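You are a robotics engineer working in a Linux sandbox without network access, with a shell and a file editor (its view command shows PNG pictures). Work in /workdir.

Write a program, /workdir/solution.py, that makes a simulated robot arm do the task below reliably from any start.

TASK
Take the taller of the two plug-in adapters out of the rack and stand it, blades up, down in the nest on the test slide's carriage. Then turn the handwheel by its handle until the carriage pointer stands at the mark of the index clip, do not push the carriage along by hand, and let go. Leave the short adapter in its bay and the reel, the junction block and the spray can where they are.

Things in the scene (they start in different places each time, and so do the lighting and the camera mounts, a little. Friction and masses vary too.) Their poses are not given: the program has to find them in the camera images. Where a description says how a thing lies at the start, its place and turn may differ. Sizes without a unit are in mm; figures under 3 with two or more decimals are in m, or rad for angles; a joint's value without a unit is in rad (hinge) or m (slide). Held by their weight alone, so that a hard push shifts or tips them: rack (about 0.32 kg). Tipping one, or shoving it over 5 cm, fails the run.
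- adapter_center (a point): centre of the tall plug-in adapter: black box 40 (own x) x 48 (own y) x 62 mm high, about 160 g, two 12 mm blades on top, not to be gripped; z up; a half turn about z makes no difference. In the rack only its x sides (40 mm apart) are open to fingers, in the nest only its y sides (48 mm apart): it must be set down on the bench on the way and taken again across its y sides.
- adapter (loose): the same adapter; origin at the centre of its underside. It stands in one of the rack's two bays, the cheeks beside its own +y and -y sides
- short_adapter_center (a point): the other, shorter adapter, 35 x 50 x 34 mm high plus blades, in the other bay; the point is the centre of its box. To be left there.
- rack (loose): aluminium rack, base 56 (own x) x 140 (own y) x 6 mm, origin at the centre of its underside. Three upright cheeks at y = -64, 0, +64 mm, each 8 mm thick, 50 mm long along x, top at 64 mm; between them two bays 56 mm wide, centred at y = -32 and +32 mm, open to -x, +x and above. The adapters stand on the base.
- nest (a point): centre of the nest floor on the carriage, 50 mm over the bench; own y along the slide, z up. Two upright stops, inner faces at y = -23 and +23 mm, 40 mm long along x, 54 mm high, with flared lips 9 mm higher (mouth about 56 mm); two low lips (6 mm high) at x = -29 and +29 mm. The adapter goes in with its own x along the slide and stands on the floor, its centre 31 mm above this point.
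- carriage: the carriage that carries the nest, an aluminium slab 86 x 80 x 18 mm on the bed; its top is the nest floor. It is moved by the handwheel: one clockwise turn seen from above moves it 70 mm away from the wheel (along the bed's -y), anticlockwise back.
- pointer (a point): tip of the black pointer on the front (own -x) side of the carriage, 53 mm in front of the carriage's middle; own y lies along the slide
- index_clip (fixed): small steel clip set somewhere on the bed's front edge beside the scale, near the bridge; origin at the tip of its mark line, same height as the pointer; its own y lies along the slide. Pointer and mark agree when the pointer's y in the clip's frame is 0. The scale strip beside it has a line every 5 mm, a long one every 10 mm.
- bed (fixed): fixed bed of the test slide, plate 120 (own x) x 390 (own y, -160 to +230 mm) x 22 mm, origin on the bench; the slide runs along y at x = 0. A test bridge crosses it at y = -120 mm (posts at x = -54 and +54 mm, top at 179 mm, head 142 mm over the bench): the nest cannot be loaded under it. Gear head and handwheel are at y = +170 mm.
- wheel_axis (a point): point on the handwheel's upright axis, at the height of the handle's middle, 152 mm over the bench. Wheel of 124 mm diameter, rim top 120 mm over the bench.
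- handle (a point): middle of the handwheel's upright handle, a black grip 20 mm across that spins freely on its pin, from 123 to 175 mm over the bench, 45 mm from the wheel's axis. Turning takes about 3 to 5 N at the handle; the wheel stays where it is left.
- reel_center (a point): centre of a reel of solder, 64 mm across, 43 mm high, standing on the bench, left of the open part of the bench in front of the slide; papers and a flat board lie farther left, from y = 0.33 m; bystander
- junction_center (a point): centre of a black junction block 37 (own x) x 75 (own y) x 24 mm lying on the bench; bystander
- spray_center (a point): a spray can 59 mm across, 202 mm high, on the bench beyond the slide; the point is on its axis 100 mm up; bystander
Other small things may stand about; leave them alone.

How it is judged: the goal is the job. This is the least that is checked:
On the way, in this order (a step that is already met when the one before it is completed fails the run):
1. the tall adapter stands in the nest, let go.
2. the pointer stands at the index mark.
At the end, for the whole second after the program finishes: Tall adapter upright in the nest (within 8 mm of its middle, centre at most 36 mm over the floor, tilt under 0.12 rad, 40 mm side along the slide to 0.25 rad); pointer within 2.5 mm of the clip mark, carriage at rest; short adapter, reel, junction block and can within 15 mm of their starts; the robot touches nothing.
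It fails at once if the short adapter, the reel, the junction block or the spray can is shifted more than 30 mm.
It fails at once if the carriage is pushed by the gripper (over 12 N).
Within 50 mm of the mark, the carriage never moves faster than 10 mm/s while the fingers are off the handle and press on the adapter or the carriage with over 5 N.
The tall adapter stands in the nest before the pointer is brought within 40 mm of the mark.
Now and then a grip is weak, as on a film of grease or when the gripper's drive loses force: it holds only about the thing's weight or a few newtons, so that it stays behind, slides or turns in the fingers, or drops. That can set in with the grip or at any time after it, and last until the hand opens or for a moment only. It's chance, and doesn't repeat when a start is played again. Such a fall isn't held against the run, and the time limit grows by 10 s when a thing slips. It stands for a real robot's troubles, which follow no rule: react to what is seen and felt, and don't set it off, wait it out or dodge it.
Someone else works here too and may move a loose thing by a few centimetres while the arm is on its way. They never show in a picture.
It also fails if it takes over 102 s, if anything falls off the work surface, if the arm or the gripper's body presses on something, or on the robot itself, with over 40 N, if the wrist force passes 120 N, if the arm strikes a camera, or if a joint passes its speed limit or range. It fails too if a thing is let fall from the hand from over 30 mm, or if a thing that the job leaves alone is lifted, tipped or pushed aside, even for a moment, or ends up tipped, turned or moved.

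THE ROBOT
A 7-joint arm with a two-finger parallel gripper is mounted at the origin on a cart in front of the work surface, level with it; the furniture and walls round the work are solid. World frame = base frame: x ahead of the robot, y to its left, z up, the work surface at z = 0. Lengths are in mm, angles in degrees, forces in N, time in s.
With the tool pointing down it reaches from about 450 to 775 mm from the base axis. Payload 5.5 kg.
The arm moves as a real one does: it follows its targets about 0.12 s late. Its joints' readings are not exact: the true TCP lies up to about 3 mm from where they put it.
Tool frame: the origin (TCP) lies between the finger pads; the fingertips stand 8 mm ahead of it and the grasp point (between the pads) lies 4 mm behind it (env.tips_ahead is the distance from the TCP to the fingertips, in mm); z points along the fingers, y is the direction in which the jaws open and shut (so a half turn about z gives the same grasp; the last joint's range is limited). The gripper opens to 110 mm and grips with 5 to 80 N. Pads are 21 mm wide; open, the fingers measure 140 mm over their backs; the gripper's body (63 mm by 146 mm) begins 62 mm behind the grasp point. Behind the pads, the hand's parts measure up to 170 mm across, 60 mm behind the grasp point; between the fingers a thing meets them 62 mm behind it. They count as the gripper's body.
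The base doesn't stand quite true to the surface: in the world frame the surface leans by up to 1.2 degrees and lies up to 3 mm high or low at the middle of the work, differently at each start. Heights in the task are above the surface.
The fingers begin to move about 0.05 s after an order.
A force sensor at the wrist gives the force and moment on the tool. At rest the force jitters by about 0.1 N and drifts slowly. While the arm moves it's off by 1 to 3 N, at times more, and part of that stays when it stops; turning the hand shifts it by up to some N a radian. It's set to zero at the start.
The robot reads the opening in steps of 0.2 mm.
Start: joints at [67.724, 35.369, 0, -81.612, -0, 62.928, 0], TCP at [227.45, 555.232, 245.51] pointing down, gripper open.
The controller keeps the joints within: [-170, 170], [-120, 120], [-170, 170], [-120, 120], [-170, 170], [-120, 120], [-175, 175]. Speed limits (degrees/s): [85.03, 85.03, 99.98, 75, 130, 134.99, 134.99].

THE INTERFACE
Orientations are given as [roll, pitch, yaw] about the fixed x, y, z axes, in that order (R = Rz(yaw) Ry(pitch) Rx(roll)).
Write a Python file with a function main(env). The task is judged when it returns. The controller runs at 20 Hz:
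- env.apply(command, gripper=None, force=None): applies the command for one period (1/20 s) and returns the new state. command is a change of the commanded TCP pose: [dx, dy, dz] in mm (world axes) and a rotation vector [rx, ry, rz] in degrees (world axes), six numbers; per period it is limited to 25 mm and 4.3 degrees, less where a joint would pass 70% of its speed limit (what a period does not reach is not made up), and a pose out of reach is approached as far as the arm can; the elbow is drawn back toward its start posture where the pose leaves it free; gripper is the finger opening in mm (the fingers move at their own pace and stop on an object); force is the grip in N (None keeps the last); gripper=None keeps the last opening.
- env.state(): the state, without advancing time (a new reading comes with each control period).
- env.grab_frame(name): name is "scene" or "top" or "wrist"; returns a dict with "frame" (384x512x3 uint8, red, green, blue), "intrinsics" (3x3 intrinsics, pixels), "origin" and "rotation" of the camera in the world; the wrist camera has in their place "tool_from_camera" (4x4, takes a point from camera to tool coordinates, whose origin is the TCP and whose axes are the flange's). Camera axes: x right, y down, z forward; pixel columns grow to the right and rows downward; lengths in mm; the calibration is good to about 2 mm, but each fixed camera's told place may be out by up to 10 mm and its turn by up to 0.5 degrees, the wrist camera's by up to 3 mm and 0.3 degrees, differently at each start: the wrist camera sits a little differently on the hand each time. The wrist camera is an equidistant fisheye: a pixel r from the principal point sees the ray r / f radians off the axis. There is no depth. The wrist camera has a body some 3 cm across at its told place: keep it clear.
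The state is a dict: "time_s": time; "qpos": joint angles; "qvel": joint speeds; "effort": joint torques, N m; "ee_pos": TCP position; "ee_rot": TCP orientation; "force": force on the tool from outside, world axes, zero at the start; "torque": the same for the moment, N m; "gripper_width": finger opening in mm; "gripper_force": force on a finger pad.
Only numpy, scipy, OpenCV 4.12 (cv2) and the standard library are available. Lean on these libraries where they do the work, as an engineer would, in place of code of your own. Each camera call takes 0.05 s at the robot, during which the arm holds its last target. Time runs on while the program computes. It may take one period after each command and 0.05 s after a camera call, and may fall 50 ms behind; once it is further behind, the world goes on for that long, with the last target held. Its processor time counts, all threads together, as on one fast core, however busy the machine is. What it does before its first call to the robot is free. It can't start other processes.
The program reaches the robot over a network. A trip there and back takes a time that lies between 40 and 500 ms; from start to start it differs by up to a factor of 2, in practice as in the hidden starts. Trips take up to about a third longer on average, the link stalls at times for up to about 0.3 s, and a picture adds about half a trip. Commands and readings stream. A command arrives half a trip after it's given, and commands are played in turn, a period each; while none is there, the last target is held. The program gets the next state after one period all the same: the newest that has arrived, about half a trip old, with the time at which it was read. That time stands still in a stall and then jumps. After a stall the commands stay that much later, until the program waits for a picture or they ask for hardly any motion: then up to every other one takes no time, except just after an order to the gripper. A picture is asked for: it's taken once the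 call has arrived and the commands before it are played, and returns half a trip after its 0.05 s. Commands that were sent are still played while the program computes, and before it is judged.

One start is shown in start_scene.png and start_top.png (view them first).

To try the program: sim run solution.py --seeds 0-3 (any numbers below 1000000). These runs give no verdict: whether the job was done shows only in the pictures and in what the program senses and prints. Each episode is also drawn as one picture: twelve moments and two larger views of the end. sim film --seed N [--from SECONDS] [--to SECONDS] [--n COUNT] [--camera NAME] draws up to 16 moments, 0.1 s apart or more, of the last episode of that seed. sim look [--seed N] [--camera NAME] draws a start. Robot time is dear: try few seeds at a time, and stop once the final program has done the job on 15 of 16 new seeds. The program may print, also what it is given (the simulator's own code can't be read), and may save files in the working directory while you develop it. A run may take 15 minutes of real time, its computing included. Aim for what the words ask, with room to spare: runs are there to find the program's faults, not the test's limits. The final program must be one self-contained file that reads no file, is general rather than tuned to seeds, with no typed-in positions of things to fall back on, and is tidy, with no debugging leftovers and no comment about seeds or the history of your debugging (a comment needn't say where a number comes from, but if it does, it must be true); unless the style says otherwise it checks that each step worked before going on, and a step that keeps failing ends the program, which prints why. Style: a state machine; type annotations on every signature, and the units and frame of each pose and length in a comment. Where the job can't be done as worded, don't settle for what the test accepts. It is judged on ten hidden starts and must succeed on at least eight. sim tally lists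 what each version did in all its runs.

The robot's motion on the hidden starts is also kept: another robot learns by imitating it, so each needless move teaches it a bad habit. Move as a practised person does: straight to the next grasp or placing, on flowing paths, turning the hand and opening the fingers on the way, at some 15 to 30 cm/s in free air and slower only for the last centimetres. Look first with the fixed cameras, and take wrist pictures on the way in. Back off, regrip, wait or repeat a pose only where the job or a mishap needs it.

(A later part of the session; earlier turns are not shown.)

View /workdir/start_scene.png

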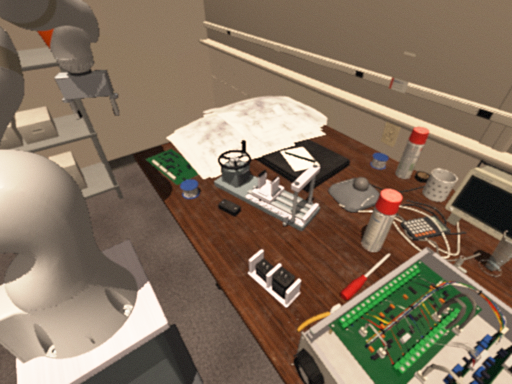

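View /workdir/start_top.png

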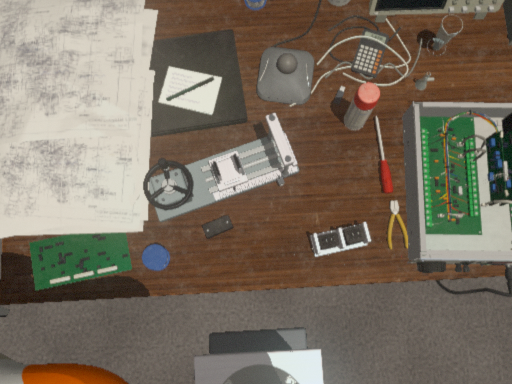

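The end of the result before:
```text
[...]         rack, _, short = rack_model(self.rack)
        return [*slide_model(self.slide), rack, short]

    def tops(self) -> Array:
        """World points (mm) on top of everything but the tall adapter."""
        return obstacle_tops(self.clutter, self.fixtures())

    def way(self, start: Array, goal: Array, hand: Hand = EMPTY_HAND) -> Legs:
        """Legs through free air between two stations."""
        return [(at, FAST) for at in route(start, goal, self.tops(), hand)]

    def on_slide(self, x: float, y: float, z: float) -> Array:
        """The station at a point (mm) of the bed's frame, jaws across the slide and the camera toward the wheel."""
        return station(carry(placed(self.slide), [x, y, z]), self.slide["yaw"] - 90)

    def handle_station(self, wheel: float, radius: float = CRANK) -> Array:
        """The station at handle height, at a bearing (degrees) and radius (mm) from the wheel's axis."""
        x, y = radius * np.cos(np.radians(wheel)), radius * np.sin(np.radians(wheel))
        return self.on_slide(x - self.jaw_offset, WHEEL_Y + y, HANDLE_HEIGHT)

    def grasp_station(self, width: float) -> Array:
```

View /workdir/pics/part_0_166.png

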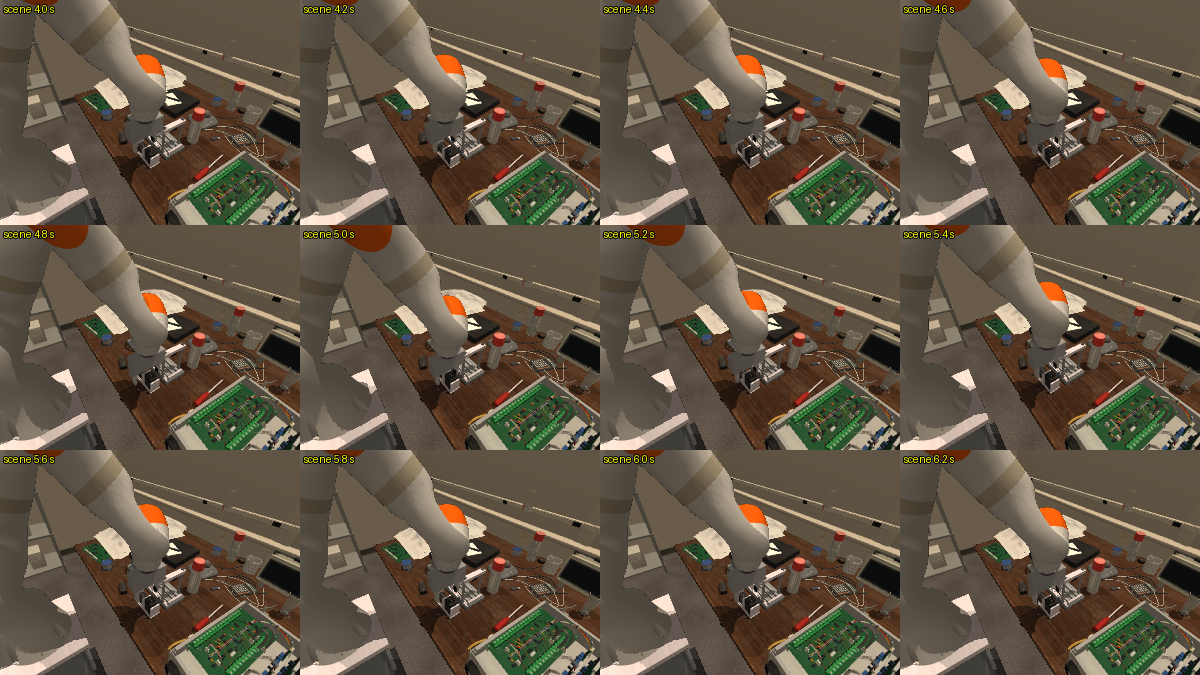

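```bash
cd /workdir && sim film --seed 166 --from 4.2 --to 6.2 --n 6 --camera wrist; sim film --seed 166 --from 4.2 --to 6.2 --n 6 --camera top; ls -t pics | head -3; sim tally | tail -30
```

```text
picture: /workdir/pics/part_1_166.png
picture: /workdir/pics/part_2_166.png
part_2_166.png
part_1_166.png
part_0_166.png
version 1, dev/cap0.py: 1 runs, on seeds 0; peak wrist force 2 N, highest fall 0 mm, largest shift of a thing to be left alone 0 mm
version 2, dev/cap1.py: 1 runs, on seeds 0; peak wrist force 47 N, highest fall 0 mm, largest shift of a thing to be left alone 0 mm
version 3, dev/cap1.py: 1 runs, on seeds 0; peak wrist force 107 N, highest fall 0 mm, largest shift of a thing to be left alone 0 mm
version 4, dev/cap2.py: 12 runs, on seeds 1-12; peak wrist force 0 N, highest fall 0 mm, largest shift of a thing to be left alone 0 mm
version 5, dev/wrapped.py: 1 runs, on seeds 0; peak wrist force 41 N, highest fall 0 mm, largest shift of a thing to be left alone 0 mm
version 6, dev/wrapped.py: 4 runs, on seeds 1-4; peak wrist force 34 N, highest fall 0 mm, largest shift of a thing to be left alone 0 mm
version 7, dev/wrapped.py: 6 runs, on seeds 5-10; peak wrist force 39 N, highest fall 0 mm, largest shift of a thing to be left alone 20 mm
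version 8, dev/wrapped.py: 6 runs, on seeds 11-16; peak wrist force 18 N, highest fall 0 mm, largest shift of a thing to be left alone 0 mm
version 9, dev/wrapped.py: 1 runs, on seeds 17; peak wrist force 132 N, highest fall 2 mm, largest shift of a thing to be left alone 0 mm
version 10, dev/wrapped.py: 1 runs, on seeds 18; peak wrist force 5 N, highest fall 0 mm, largest shift of a thing to be left alone 0 mm
version 11, dev/wrapped.py: 3 runs, on seeds 18,166,187; peak wrist force 137 N, highest fall 0 mm, largest shift of a thing to be left alone 0 mm
The program as it stands hasn't run.
```

View /workdir/pics/part_1_166.png

View /workdir/pics/part_2_166.png

```bash
cd /workdir && ls -lt --time-style=full-iso data/r*.pkl; ls pics | grep -v look; cat dev/lib.py dev/t15.py dev/truth.py; sim --help; sim run --help
```

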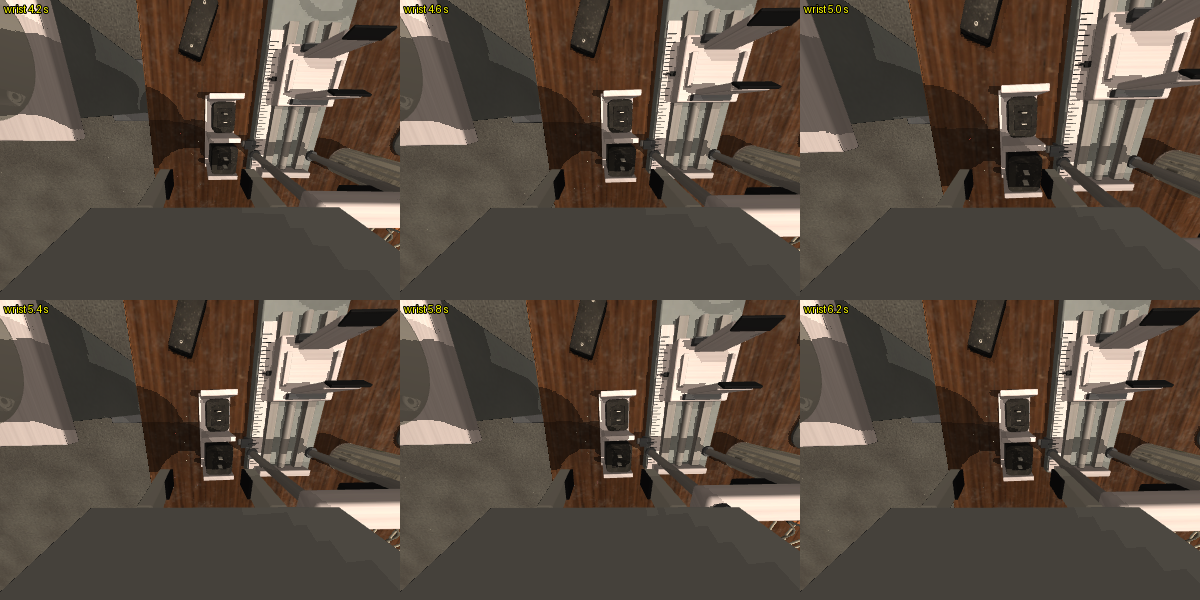

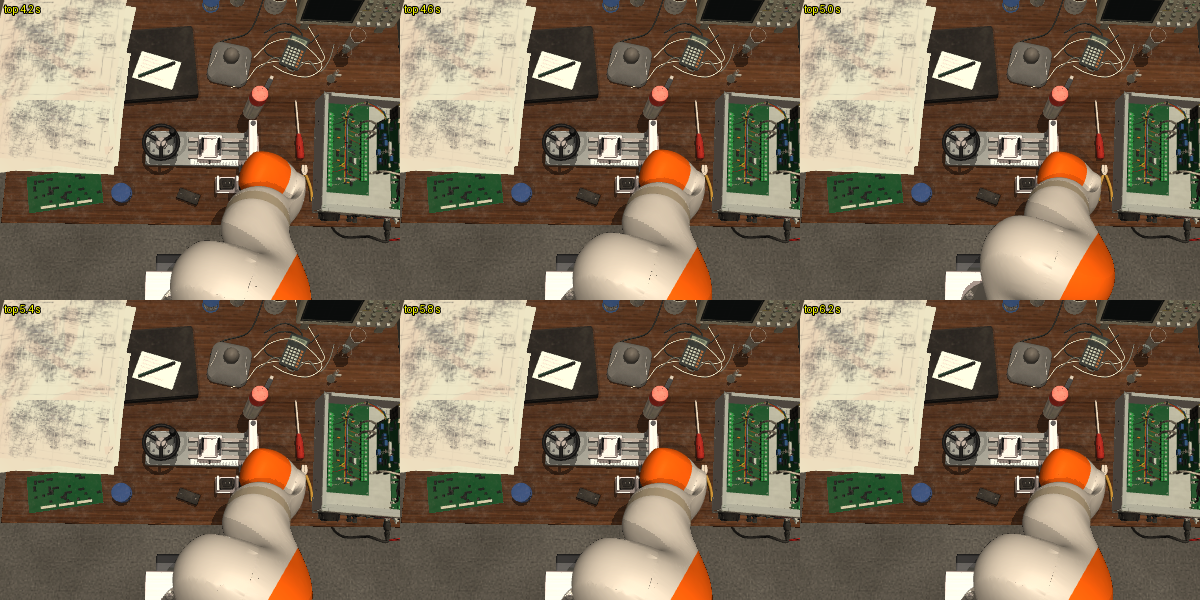

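```text
-rw-r--r-- 1 agent agent 5676442 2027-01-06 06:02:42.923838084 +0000 data/r231219.pkl
-rw-r--r-- 1 agent agent 5014244 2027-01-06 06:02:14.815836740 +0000 data/r294199.pkl
-rw-r--r-- 1 agent agent 1835848 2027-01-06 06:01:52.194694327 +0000 data/r300035.pkl
-rw-r--r-- 1 agent agent 1268598 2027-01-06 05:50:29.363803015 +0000 data/r271284.pkl
-rw-r--r-- 1 agent agent 5022622 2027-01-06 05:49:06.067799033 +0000 data/r259787.pkl
-rw-r--r-- 1 agent agent 5020196 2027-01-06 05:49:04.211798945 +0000 data/r257948.pkl
-rw-r--r-- 1 agent agent 5014756 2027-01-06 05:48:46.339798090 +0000 data/r247003.pkl
-rw-r--r-- 1 agent agent 5003857 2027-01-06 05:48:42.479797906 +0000 data/r299065.pkl
-rw-r--r-- 1 agent agent 5007472 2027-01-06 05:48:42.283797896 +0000 data/r245390.pkl
-rw-r--r-- 1 agent agent 5015924 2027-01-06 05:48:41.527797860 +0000 data/r242898.pkl
-rw-r--r-- 1 agent agent 5015997 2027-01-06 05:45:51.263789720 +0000 data/r278275.pkl
-rw-r--r-- 1 agent agent 5011760 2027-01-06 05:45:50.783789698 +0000 data/r291358.pkl
-rw-r--r-- 1 agent agent 5651456 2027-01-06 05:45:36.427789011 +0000 data/r267693.pkl
-rw-r--r-- 1 agent agent 5013580 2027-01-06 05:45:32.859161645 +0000 data/r259596.pkl
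-rw-r--r-- 1 agent agent 5005112 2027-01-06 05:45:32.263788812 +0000 data/r285383.pkl
-rw-r--r-- 1 agent agent 4999050 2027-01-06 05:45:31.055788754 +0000 data/r267684.pkl
-rw-r--r-- 1 agent agent 5003690 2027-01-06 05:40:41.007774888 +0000 data/r265152.pkl
-rw-r--r-- 1 agent agent 5000054 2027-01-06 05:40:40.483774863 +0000 data/r299705.pkl
-rw-r--r-- 1 agent agent 4999364 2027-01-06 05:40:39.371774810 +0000 data/r303453.pkl
-rw-r--r-- 1 agent agent 4991554 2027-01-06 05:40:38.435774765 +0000 data/r256860.pkl
-rw-r--r-- 1 agent agent 4428749 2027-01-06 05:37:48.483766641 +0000 data/r286039.pkl
film_16_0.png
film_1_0.png
film_20_1.png
film_20_2.png
film_20_3.png
film_20_4.png
film_26_10.png
film_26_5.png
film_26_6.png
film_26_7.png
film_26_8.png
film_26_9.png
film_2_0.png
film_32_11.png
film_32_12.png
film_32_13.png
film_32_14.png
film_32_15.png
film_32_16.png
film_33_17.png
film_34_18.png
film_35_166.png
film_36_187.png
film_37_18.png
film_3_0.png
part_0_166.png
part_1_166.png
part_2_166.png
from u import *
import time,os,sys,glob
sys.path.insert(0,'/workdir')
from solution import *
import solution as S
def wv(f,s): return View(f,pose(*s['ee_pos'],*s['ee_rot'][::-1]),s['gripper_width'])
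def overlay(v,scene,k=4,size=None,ctr=None,g=.6):
    o=Outline(v,scene,2); px=o.pixels(scene)
    im=(255*(v.frame/255.)**g).astype(np.uint8)
    im=cv2.resize(im,None,fx=k,fy=k,interpolation=cv2.INTER_CUBIC)
    for p,c,s in zip(px,o.channel,o.sign[:,0]):
        cv2.circle(im,tuple(int(round(a)) for a in (p+.5)*k-.5),1 if k>1.6 else 0,(255,0,0) if c else ((0,220,0) if s>0 else (0,80,255)),-1)
    if size:
        c=(px.min(0)+px.max(0))/2 if ctr is None else v.project(np.array(ctr,float))
        x0=int(np.clip(c[0]*k-size[0]/2,0,im.shape[1]-size[0]));y0=int(np.clip(c[1]*k-size[1]/2,0,im.shape[0]-size[1]))
        im=im[y0:y0+size[1],x0:x0+size[0]]
    return im
def tile(ims,n):
    ims=list(ims)
    while len(ims)%n: ims.append(ims[0]*0)
    return np.vstack([np.hstack(ims[i:i+n]) for i in range(0,len(ims),n)])
fmt=lambda p:' '.join(f'{k}={v:.1f}' for k,v in p.items())
from lib import *
c=pickle.load(open('../data/c0.pkl','rb'))['top']
shots=[]
for fn in sorted(glob.glob('../data/r*.pkl')):
    try: shots.append((fn[-10:-4],pickle.load(open(fn,'rb'))['shots'][0][1]))
    except Exception as e: print(fn,e)
shots+=[(f[-8:-4],{**c,'frame':cv2.imread(f)[...,::-1].copy()}) for f in sorted(glob.glob('../data/l*.png'))]
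class E:
    def __init__(s,d): s.d=d
    def grab_frame(s,n): return s.d
    def state(s): return dict(ee_pos=np.array([227.45,555.2,245.5]),ee_rot=np.array([180,0,-112.3]),time_s=0)
ims=[]
for n,sh in shots:
    j=Job(E(sh));j.survey();top=View(sh)
    j.adapter=rack_model(j.rack)[1][1];g=j.grasp_station(40);nest=j.on_slide(0,j.slide['carriage'],50);tops=j.tops()
    try: spot=choose_spot(tops,placed(j.slide),g,nest)
    except Stuck: spot=None
    room=None if spot is None else min(room_at(station([*spot,40],y),tops) for y in np.linspace(nest[3]-90,nest[3],10))
    print(n,round(j.slide['x']),round(j.slide['y']),spot,None if room is None else round(room),'shift',sidestep(g,tops)[1],'sup',round(min(find_slide(top).support(b) for b in range(6)),2))
    if spot is None or room<13 or np.hypot(*spot)<420 or (spot-[j.slide['x'],j.slide['y']])@placed(j.slide)[:2,0]>-90 or len(sys.argv)>1 and n in sys.argv:
        im=cv2.resize(top.frame,None,fx=2,fy=2);m=j.clutter>0
        for p,h in zip(GRID[m],j.clutter[m]): cv2.circle(im,tuple((2*top.project(np.array([*p,10.]))).astype(int)),1,(255,0,255) if h>30 else (0,255,255),-1)
        if spot is not None: cv2.circle(im,tuple((2*top.project(np.array([*spot,0]))).astype(int)),44,(255,255,0))
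        im=im[230:640,200:860].copy();cv2.putText(im,n,(5,30),0,1,(0,0,255),2);ims.append(im)
if ims: save('../a.png',tile(ims[:12],3))
from lib import *
ims=[]
def strip(v,p,z,c):
    xs=np.arange(-82,-38,.2);ys=np.arange(c+25,c-25,-.2)
    P=np.stack(np.broadcast_arrays(xs[::-1,None],ys[None,:],z),-1)
    px=v.project(carry(placed(p),P)).astype(np.float32)
    im=cv2.remap((255*(v.frame/255.)**.7).astype(np.uint8),px,None,cv2.INTER_CUBIC)[:220,:250].copy()
    for y in (-2.5,2.5): cv2.line(im,(int(125+y*5),0),(int(125+y*5),14),(255,0,0))
    return im
for fn in sys.argv[1:]:
    L=pickle.load(open('/workdir/data/r%s.pkl'%fn,'rb'))
    if 'slide' not in L: print(fn,'no truth');continue
    p={**L['slide'],'carriage':L['slide']['clip']};v=wv(*L['shots'][-1][1:])
    q=refine(v,loaded_slide_model,scan(v,loaded_slide_model,p,dict(x=span(8,2),y=span(8,2))),dict(x=5,y=5,z=4,yaw=1,lean_x=1,lean_y=1,carriage=4,clip=4,seat_x=2,seat_y=2),(6,4,2)).params
    im=strip(v,q,30,q['clip']);cv2.putText(im,fn,(2,215),0,.5,(255,255,0));ims.append(im)
    st=L['steps'][:L['end']];F=np.array([s['force'] for s,_,_ in st]);G=np.array([s['gripper_width'] for s,_,_ in st]);Z=np.array([a[2] for _,a,_ in st])
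    def pk(w):
        k=np.flatnonzero((abs(G-w)<1.5)&(np.array([s['gripper_force'] for s,_,_ in st])>2)); return abs(F[k]-F[max(k[0]-5,0)]).max(0).round()
    print(fn,'gap %.1f'%(q['carriage']-q['clip']),'seat %.1f %.1f'%(q['seat_x'],q['seat_y']),'clip %.0f'%q['clip'],'F',pk(40),pk(48),pk(20),'Fh',(lambda k:abs(F[k]).max(0).round())(np.flatnonzero(G<24)),'q4',min(s['qpos'][3] for s,_,_ in st).round(1),'q7',max(abs(s['qpos'][6]) for s,_,_ in st).round())
    if os.environ.get('V'):
        for x in L['fits']: print('    ',x[0],fmt(x[1]),x[3])
save('../a.png',tile(ims,min(6,len(ims))))
usage: sim [-h] {run,look,film,tally} ...

positional arguments:
  {run,look,film,tally}

options:
  -h, --help            show this help message and exit
usage: sim run [-h] [--seeds SEEDS] [--film] program

positional arguments:
  program

options:
  -h, --help     show this help message and exit
  --seeds SEEDS
  --film
```

```bash
cd /workdir/dev && cat trace.py; python3 trace.py ../data/r300035.pkl 3.5 6.5 1; python3 - <<'E'
from lib import *
for n in ['300035','271284']:
    L=pickle.load(open('../data/r%s.pkl'%n,'rb'))
    print(n,len(L['steps']),len(L['shots']))
    for x in L['fits']: print('    ',x[0],fmt(x[1]),x[3])
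E
```

```bash
cd /workdir/dev && python3 - <<'E'
from lib import *
for n in ['278275','291358','267693','259596','285383','267684']:
    L=pickle.load(open('../data/r%s.pkl'%n,'rb'))
    top=View(L['shots'][0][1]); r=find_rack(top).params; s=find_slide(top).params
    print(n,[x[0] for x in L['shots']]);print(' top rack',fmt(r)); print(' top slide',fmt(s)[:40])
    for x in L['fits'][:3]: print('    ',x[0],fmt(x[1])[:150],x[3])
E
```

```text
from lib import *
L=pickle.load(open('/workdir/'+sys.argv[1],'rb'));a,b=float(sys.argv[2]),float(sys.argv[3]);k=int(sys.argv[4]) if len(sys.argv)>4 else 1
np.set_printoptions(precision=1)
for s,at,g in L['steps'][::k]:
    if a<=s['time_s']<=b: print('%.2f'%s['time_s'],at,s['ee_pos'],s['force'],g,round(s['gripper_width'],1),round(s['gripper_force'],1))
300035 102 3
     1 x=444.5 y=-142.4 z=0.3 yaw=0.6 lean_x=-0.3 lean_y=0.6 tall_x=0.5 tall_y=-0.4 tall_yaw=-2.2 short_x=1.9 short_y=0.5 [0.95, 0.89, 0.96]
     2 x=444.4 y=-141.7 z=0.5 yaw=0.6 lean_x=-0.2 lean_y=0.7 tall_x=0.5 tall_y=-0.3 tall_yaw=-2.1 short_x=1.5 short_y=0.6 [0.97, 0.88, 0.97]
271284 142 2
     1 x=445.9 y=-239.8 z=0.5 yaw=-29.6 lean_x=1.7 lean_y=-0.6 tall_x=1.1 tall_y=-1.8 tall_yaw=-0.2 short_x=3.5 short_y=0.0 [0.92, 0.99, 0.88]
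Traceback (most recent call last):
  File "/workdir/dev/trace.py", line 2, in <module>
    L=pickle.load(open('/workdir/'+sys.argv[1],'rb'));a,b=float(sys.argv[2]),float(sys.argv[3]);k=int(sys.argv[4]) if len(sys.argv)>4 else 1
                  ~~~~^^^^^^^^^^^^^^^^^^^^^^^^^^^^^^
FileNotFoundError: [Errno 2] No such file or directory: '/workdir/../data/r300035.pkl'
```

```text
278275 ['top', 'wrist', 'wrist', 'wrist', 'wrist', 'wrist', 'top', 'wrist']
 top rack x=473.0 y=-145.7 z=0.0 yaw=181.4 lean_x=0.0 lean_y=0.0 tall_x=-1.6 tall_y=0.0 tall_yaw=0.0 short_x=-1.5 short_y=0.0
 top slide x=594.4 y=85.1 z=-5.5 yaw=-2.9 lean_x=0.
     1 x=466.9 y=-151.7 z=2.6 yaw=181.4 lean_x=-1.2 lean_y=0.4 tall_x=-1.0 tall_y=0.5 tall_yaw=-1.0 short_x=-2.2 short_y=-0.2 [0.88, 0.86, 0.59]
     2 x=458.5 y=123.0 z=1.6 yaw=88.1 lean_x=0.0 lean_y=0.0 tipped=0.0 side=0.0 [0.9]
     3 x=586.3 y=81.8 z=-1.8 yaw=-3.0 lean_x=0.2 lean_y=0.5 carriage=16.8 clip=-109.0 wheel=-12.4 held_x=0.6 held_y=2.3 held_z=-35.8 held_pitch=-2.1 [0.95, 0.86, 0.0, 0.8, 0.45, 0.0, 0.83]
291358 ['top', 'wrist', 'wrist', 'wrist', 'wrist', 'wrist', 'top', 'wrist']
 top rack x=462.0 y=-190.9 z=0.0 yaw=181.7 lean_x=0.0 lean_y=0.0 tall_x=-2.2 tall_y=0.0 tall_yaw=0.0 short_x=-3.0 short_y=0.0
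 top slide x=628.0 y=-0.9 z=-3.6 yaw=2.4 lean_x=0.0
     1 x=463.9 y=-198.6 z=1.1 yaw=181.1 lean_x=-0.1 lean_y=0.8 tall_x=-1.4 tall_y=1.7 tall_yaw=1.1 short_x=-3.4 short_y=-0.2 [0.96, 0.99, 0.94]
     2 x=469.3 y=-46.4 z=1.8 yaw=93.6 lean_x=0.0 lean_y=0.0 tipped=0.0 side=0.0 [0.91]
     3 x=628.9 y=-5.7 z=-0.8 yaw=2.8 lean_x=0.6 lean_y=0.7 carriage=14.5 clip=-94.1 wheel=334.6 held_x=1.8 held_y=-0.5 held_z=-29.7 held_pitch=0.3 [0.97, 0.88, 0.0, 0.89, 0.7, 0.67, 0.83]
267693 ['top', 'wrist', 'wrist', 'wrist', 'wrist', 'wrist', 'wrist', 'top', 'wrist']
 top rack x=473.6 y=-167.3 z=0.0 yaw=-21.0 lean_x=0.0 lean_y=0.0 tall_x=2.4 tall_y=0.0 tall_yaw=0.0 short_x=-1.1 short_y=0.0
 top slide x=640.1 y=28.7 z=-0.3 yaw=12.1 lean_x=0.
     1 x=476.6 y=-164.6 z=2.7 yaw=-21.1 lean_x=0.4 lean_y=0.1 tall_x=1.0 tall_y=-0.4 tall_yaw=-0.7 short_x=-1.3 short_y=0.2 [0.91, 0.93, 0.94]
     2 x=504.5 y=-9.0 z=2.4 yaw=-77.6 lean_x=0.0 lean_y=0.0 tipped=0.0 side=0.0 [0.96]
     3 x=642.6 y=33.8 z=-1.3 yaw=11.9 lean_x=0.6 lean_y=0.2 carriage=15.8 clip=-108.6 wheel=-18.2 held_x=1.5 held_y=0.0 held_z=-34.6 held_pitch=-1.0 [0.98, 0.91, 0.0, 0.79, 0.73, 0.0, 0.93]
259596 ['top', 'wrist', 'wrist', 'wrist', 'wrist', 'wrist', 'top', 'wrist']
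 top rack x=424.9 y=-154.7 z=0.0 yaw=-10.4 lean_x=0.0 lean_y=0.0 tall_x=0.9 tall_y=0.0 tall_yaw=0.0 short_x=4.1 short_y=0.0
 top slide x=609.7 y=-1.4 z=-8.5 yaw=0.1 lean_x=0.0
     1 x=431.9 y=-155.6 z=-4.5 yaw=-10.0 lean_x=0.3 lean_y=-0.1 tall_x=0.5 tall_y=-0.4 tall_yaw=0.4 short_x=3.5 short_y=0.7 [0.89, 0.88, 0.83]
     2 x=468.6 y=65.3 z=-0.9 yaw=-90.4 lean_x=0.0 lean_y=0.0 tipped=0.0 side=0.0 [0.85]
     3 x=614.7 y=3.8 z=-3.0 yaw=0.4 lean_x=1.6 lean_y=-0.2 carriage=17.6 clip=-107.6 wheel=-8.4 held_x=-2.5 held_y=1.7 held_z=-30.7 held_pitch=-5.3 [0.78, 0.93, 0.0, 0.89, 0.95, 0.0, 0.46]
285383 ['top', 'wrist', 'wrist', 'wrist', 'wrist', 'wrist', 'top', 'wrist']
 top rack x=489.7 y=-171.0 z=0.0 yaw=-23.4 lean_x=0.0 lean_y=0.0 tall_x=0.1 tall_y=0.0 tall_yaw=0.0 short_x=3.4 short_y=0.0
 top slide x=640.7 y=15.4 z=0.7 yaw=2.9 lean_x=0.0 
     1 x=491.9 y=-169.3 z=6.2 yaw=-23.7 lean_x=0.7 lean_y=0.4 tall_x=-1.1 tall_y=0.0 tall_yaw=-0.9 short_x=3.4 short_y=0.4 [0.92, 0.94, 0.76]
     2 x=506.1 y=3.3 z=6.4 yaw=-85.6 lean_x=0.0 lean_y=0.0 tipped=0.0 side=0.0 [0.91]
     3 x=643.4 y=18.0 z=2.9 yaw=2.6 lean_x=0.5 lean_y=0.6 carriage=-3.4 clip=-101.6 wheel=239.7 held_x=0.6 held_y=2.0 held_z=-36.9 held_pitch=-3.1 [0.99, 0.9, 0.0, 0.66, 0.0, 0.5, 0.67]
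267684 ['top', 'wrist', 'wrist', 'wrist', 'wrist', 'wrist', 'top', 'wrist']
 top rack x=427.3 y=-164.5 z=0.0 yaw=186.3 lean_x=0.0 lean_y=0.0 tall_x=-0.6 tall_y=0.0 tall_yaw=0.0 short_x=-1.1 short_y=0.0
 top slide x=624.7 y=-34.7 z=3.8 yaw=-0.1 lean_x=0.
     1 x=426.4 y=-166.8 z=-1.0 yaw=185.7 lean_x=0.1 lean_y=-0.8 tall_x=-0.1 tall_y=0.8 tall_yaw=1.8 short_x=-2.2 short_y=0.3 [0.95, 0.99, 0.9]
     2 x=492.9 y=-32.5 z=2.7 yaw=88.8 lean_x=0.0 lean_y=0.0 tipped=0.0 side=0.0 [0.76]
     3 x=624.5 y=-35.0 z=2.1 yaw=-0.7 lean_x=1.0 lean_y=-0.9 carriage=-7.3 clip=-92.0 wheel=221.5 held_x=-0.6 held_y=-0.1 held_z=-39.0 held_pitch=-0.4 [0.99, 0.84, 0.0, 0.55, 0.0, 0.0, 0.79]
```

```bash
cd /workdir/dev && python3 trace.py data/r300035.pkl 3.9 6.5 1; python3 - <<'E'
from lib import *
ims=[]
for n in ['278275','291358','267693','259596','285383','267684']:
    L=pickle.load(open('../data/r%s.pkl'%n,'rb'))
    t=[x[1]['frame'] for x in L['shots'] if x[0]=='top']
    g=[cv2.cvtColor(a,cv2.COLOR_RGB2GRAY) for a in t]
    im=np.dstack([g[0],g[1],g[1]])[110:320,110:420]
    im=cv2.resize((255*(im/255.)**.6).astype(np.uint8),None,fx=2,fy=2);cv2.putText(im,n,(5,30),0,1,(255,255,0),2);ims.append(im)
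save('../a.png',tile(ims,3))
E
```

View /workdir/a.png

```text
4.23 [ 413.1 -171.1  132.   -89.7    0. ] [ 413.1 -171.1  132. ] [-0.5  0.8  0.3] 104.0 80.1 0.0
4.27 [ 413.7 -171.3  131.3  -89.8    0. ] [ 413.1 -171.1  132. ] [-0.5  0.8  0.1] 104.0 80.1 0.0
4.32 [ 415.  -171.7  129.6  -90.1    0. ] [ 413.1 -171.1  132. ] [-0.7  0.9  0.2] 104.0 80.1 0.0
4.37 [ 417.1 -172.4  126.6  -90.5    0. ] [ 413.3 -171.1  131.9] [-0.9  1.2  0.9] 104.0 84.7 0.0
4.42 [ 419.6 -173.1  122.1  -91.     0. ] [ 413.9 -171.3  131.1] [-1.7  0.7  1.4] 104.0 97.8 0.0
4.47 [ 421.4 -173.7  115.8  -91.4    0. ] [ 414.9 -171.6  129.8] [-1.   0.6  0.9] 104.0 101.4 0.0
4.53 [ 422.  -173.9  107.5  -91.5    0. ] [ 417.2 -172.4  126.1] [-0.1  0.7  1.1] 104.0 103.3 0.0
4.58 [ 422.  -173.9   97.6  -91.5    0. ] [ 419.2 -173.   122.1] [-16.3   9.9  41.8] 104.0 103.8 21.8
4.61 [ 422.  -173.9   87.9  -91.5    0. ] [ 419.7 -173.1  119.7] [-44.1   5.8  44.9] 104.0 101.6 22.0
4.67 [ 422.  -173.9   82.1  -91.5    0. ] [ 420.  -173.6  110.3] [-44.    2.5  40.9] 104.0 100.2 22.0
4.72 [ 422.  -173.9   79.7  -91.5    0. ] [ 420.2 -173.8  103.1] [-43.    2.3  41.3] 80.0 99.5 22.0
4.78 [ 422.  -173.9   79.7  -91.5    0. ] [ 420.3 -173.9   91.9] [-38.2   1.6  35.8] 80.0 100.4 17.8
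4.83 [ 422.  -173.9   79.7  -91.5    0. ] [ 421.4 -173.9   85.8] [ 0.4  1.2 -2.3] 80.0 102.8 0.0
4.87 [ 422.  -173.9   80.7  -91.5    0. ] [ 421.7 -173.9   83.2] [-0.2  0.  -2. ] 80.0 100.4 0.0
4.92 [ 422.  -173.9   83.2  -91.5    0. ] [ 421.8 -173.8   80.9] [-0.3  0.4 -0.8] 80.0 87.1 0.0
4.98 [ 422.  -173.9   87.6  -91.5    0. ] [ 421.8 -173.8   80.4] [-0.5  0.6 -1. ] 80.0 82.0 0.0
5.03 [ 422.  -173.9   93.7  -91.5    0. ] [ 421.8 -173.8   81.2] [-0.4  0.4 -0.9] 80.0 80.8 0.0
5.07 [ 422.  -173.9  101.5  -91.5    0. ] [ 421.8 -173.8   82.6] [-0.4  0.6 -1.1] 80.0 80.3 0.0
5.12 [ 422.  -173.9  110.6  -91.5    0. ] [ 421.8 -173.8   86.7] [-0.9  0.2 -2.2] 80.0 80.1 0.0
5.18 [ 422.  -173.9  118.5  -91.5    0. ] [ 421.8 -173.8   93. ] [-0.   0.3 -1.9] 80.0 80.1 0.0
5.22 [ 422.  -173.9  124.6  -91.5    0. ] [ 421.9 -173.8   97.6] [ 0.2  0.6 -1.3] 80.0 80.1 0.0
5.28 [ 422.  -173.9  128.9  -91.5    0. ] [ 421.9 -173.9  106.8] [0.1 0.9 0.1] 80.0 80.1 0.0
5.33 [ 422.  -173.9  131.5  -91.5    0. ] [ 422.1 -173.9  114.4] [-0.7  0.6  1.2] 80.0 80.1 0.0
5.38 [ 422.  -173.9  132.4  -91.5    0. ] [ 422.1 -173.9  120.8] [-0.7  0.5  1.3] 80.0 80.1 0.0
5.43 [ 422.  -173.9  132.4  -91.5    0. ] [ 422.1 -173.9  126.5] [-0.6  0.2  1.4] 80.0 80.1 0.0
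5.48 [ 422.  -173.9  132.4  -91.5    0. ] [ 422.1 -174.   129.6] [0.2 0.4 1.4] 80.0 80.1 0.0
5.53 [ 422.  -173.9  132.4  -91.5    0. ] [ 422.1 -173.9  131.2] [-0.4  0.2  0.9] 80.0 80.1 0.0
5.88 [ 422.  -173.9  132.4  -91.5    0. ] [ 422.  -173.9  132.4] [-0.5  0.4 -0. ] 104.0 80.1 0.0
5.92 [ 421.9 -173.8  131.5  -91.5    0. ] [ 422.  -173.9  132.4] [-0.5  0.4  0.1] 104.0 80.1 0.0
5.98 [ 421.9 -173.7  129.   -91.5    0. ] [ 422.  -173.9  132.4] [-0.5  0.3  0.3] 104.0 80.6 0.0
6.01 [ 421.8 -173.5  124.8  -91.5    0. ] [ 422.  -173.9  132.2] [-0.4  0.6  0.4] 104.0 84.7 0.0
6.06 [ 421.8 -173.3  118.9  -91.5    0. ] [ 422.  -173.8  131.5] [-0.3  0.4  0.3] 104.0 96.6 0.0
6.12 [ 421.8 -173.1  111.2  -91.5    0. ] [ 422.  -173.7  128.8] [-0.2  0.   1.3] 104.0 102.1 0.0
6.17 [ 421.8 -173.1  101.9  -91.5    0. ] [ 422.  -173.5  125. ] [-0.3  1.1  0.6] 104.0 103.3 0.0
```

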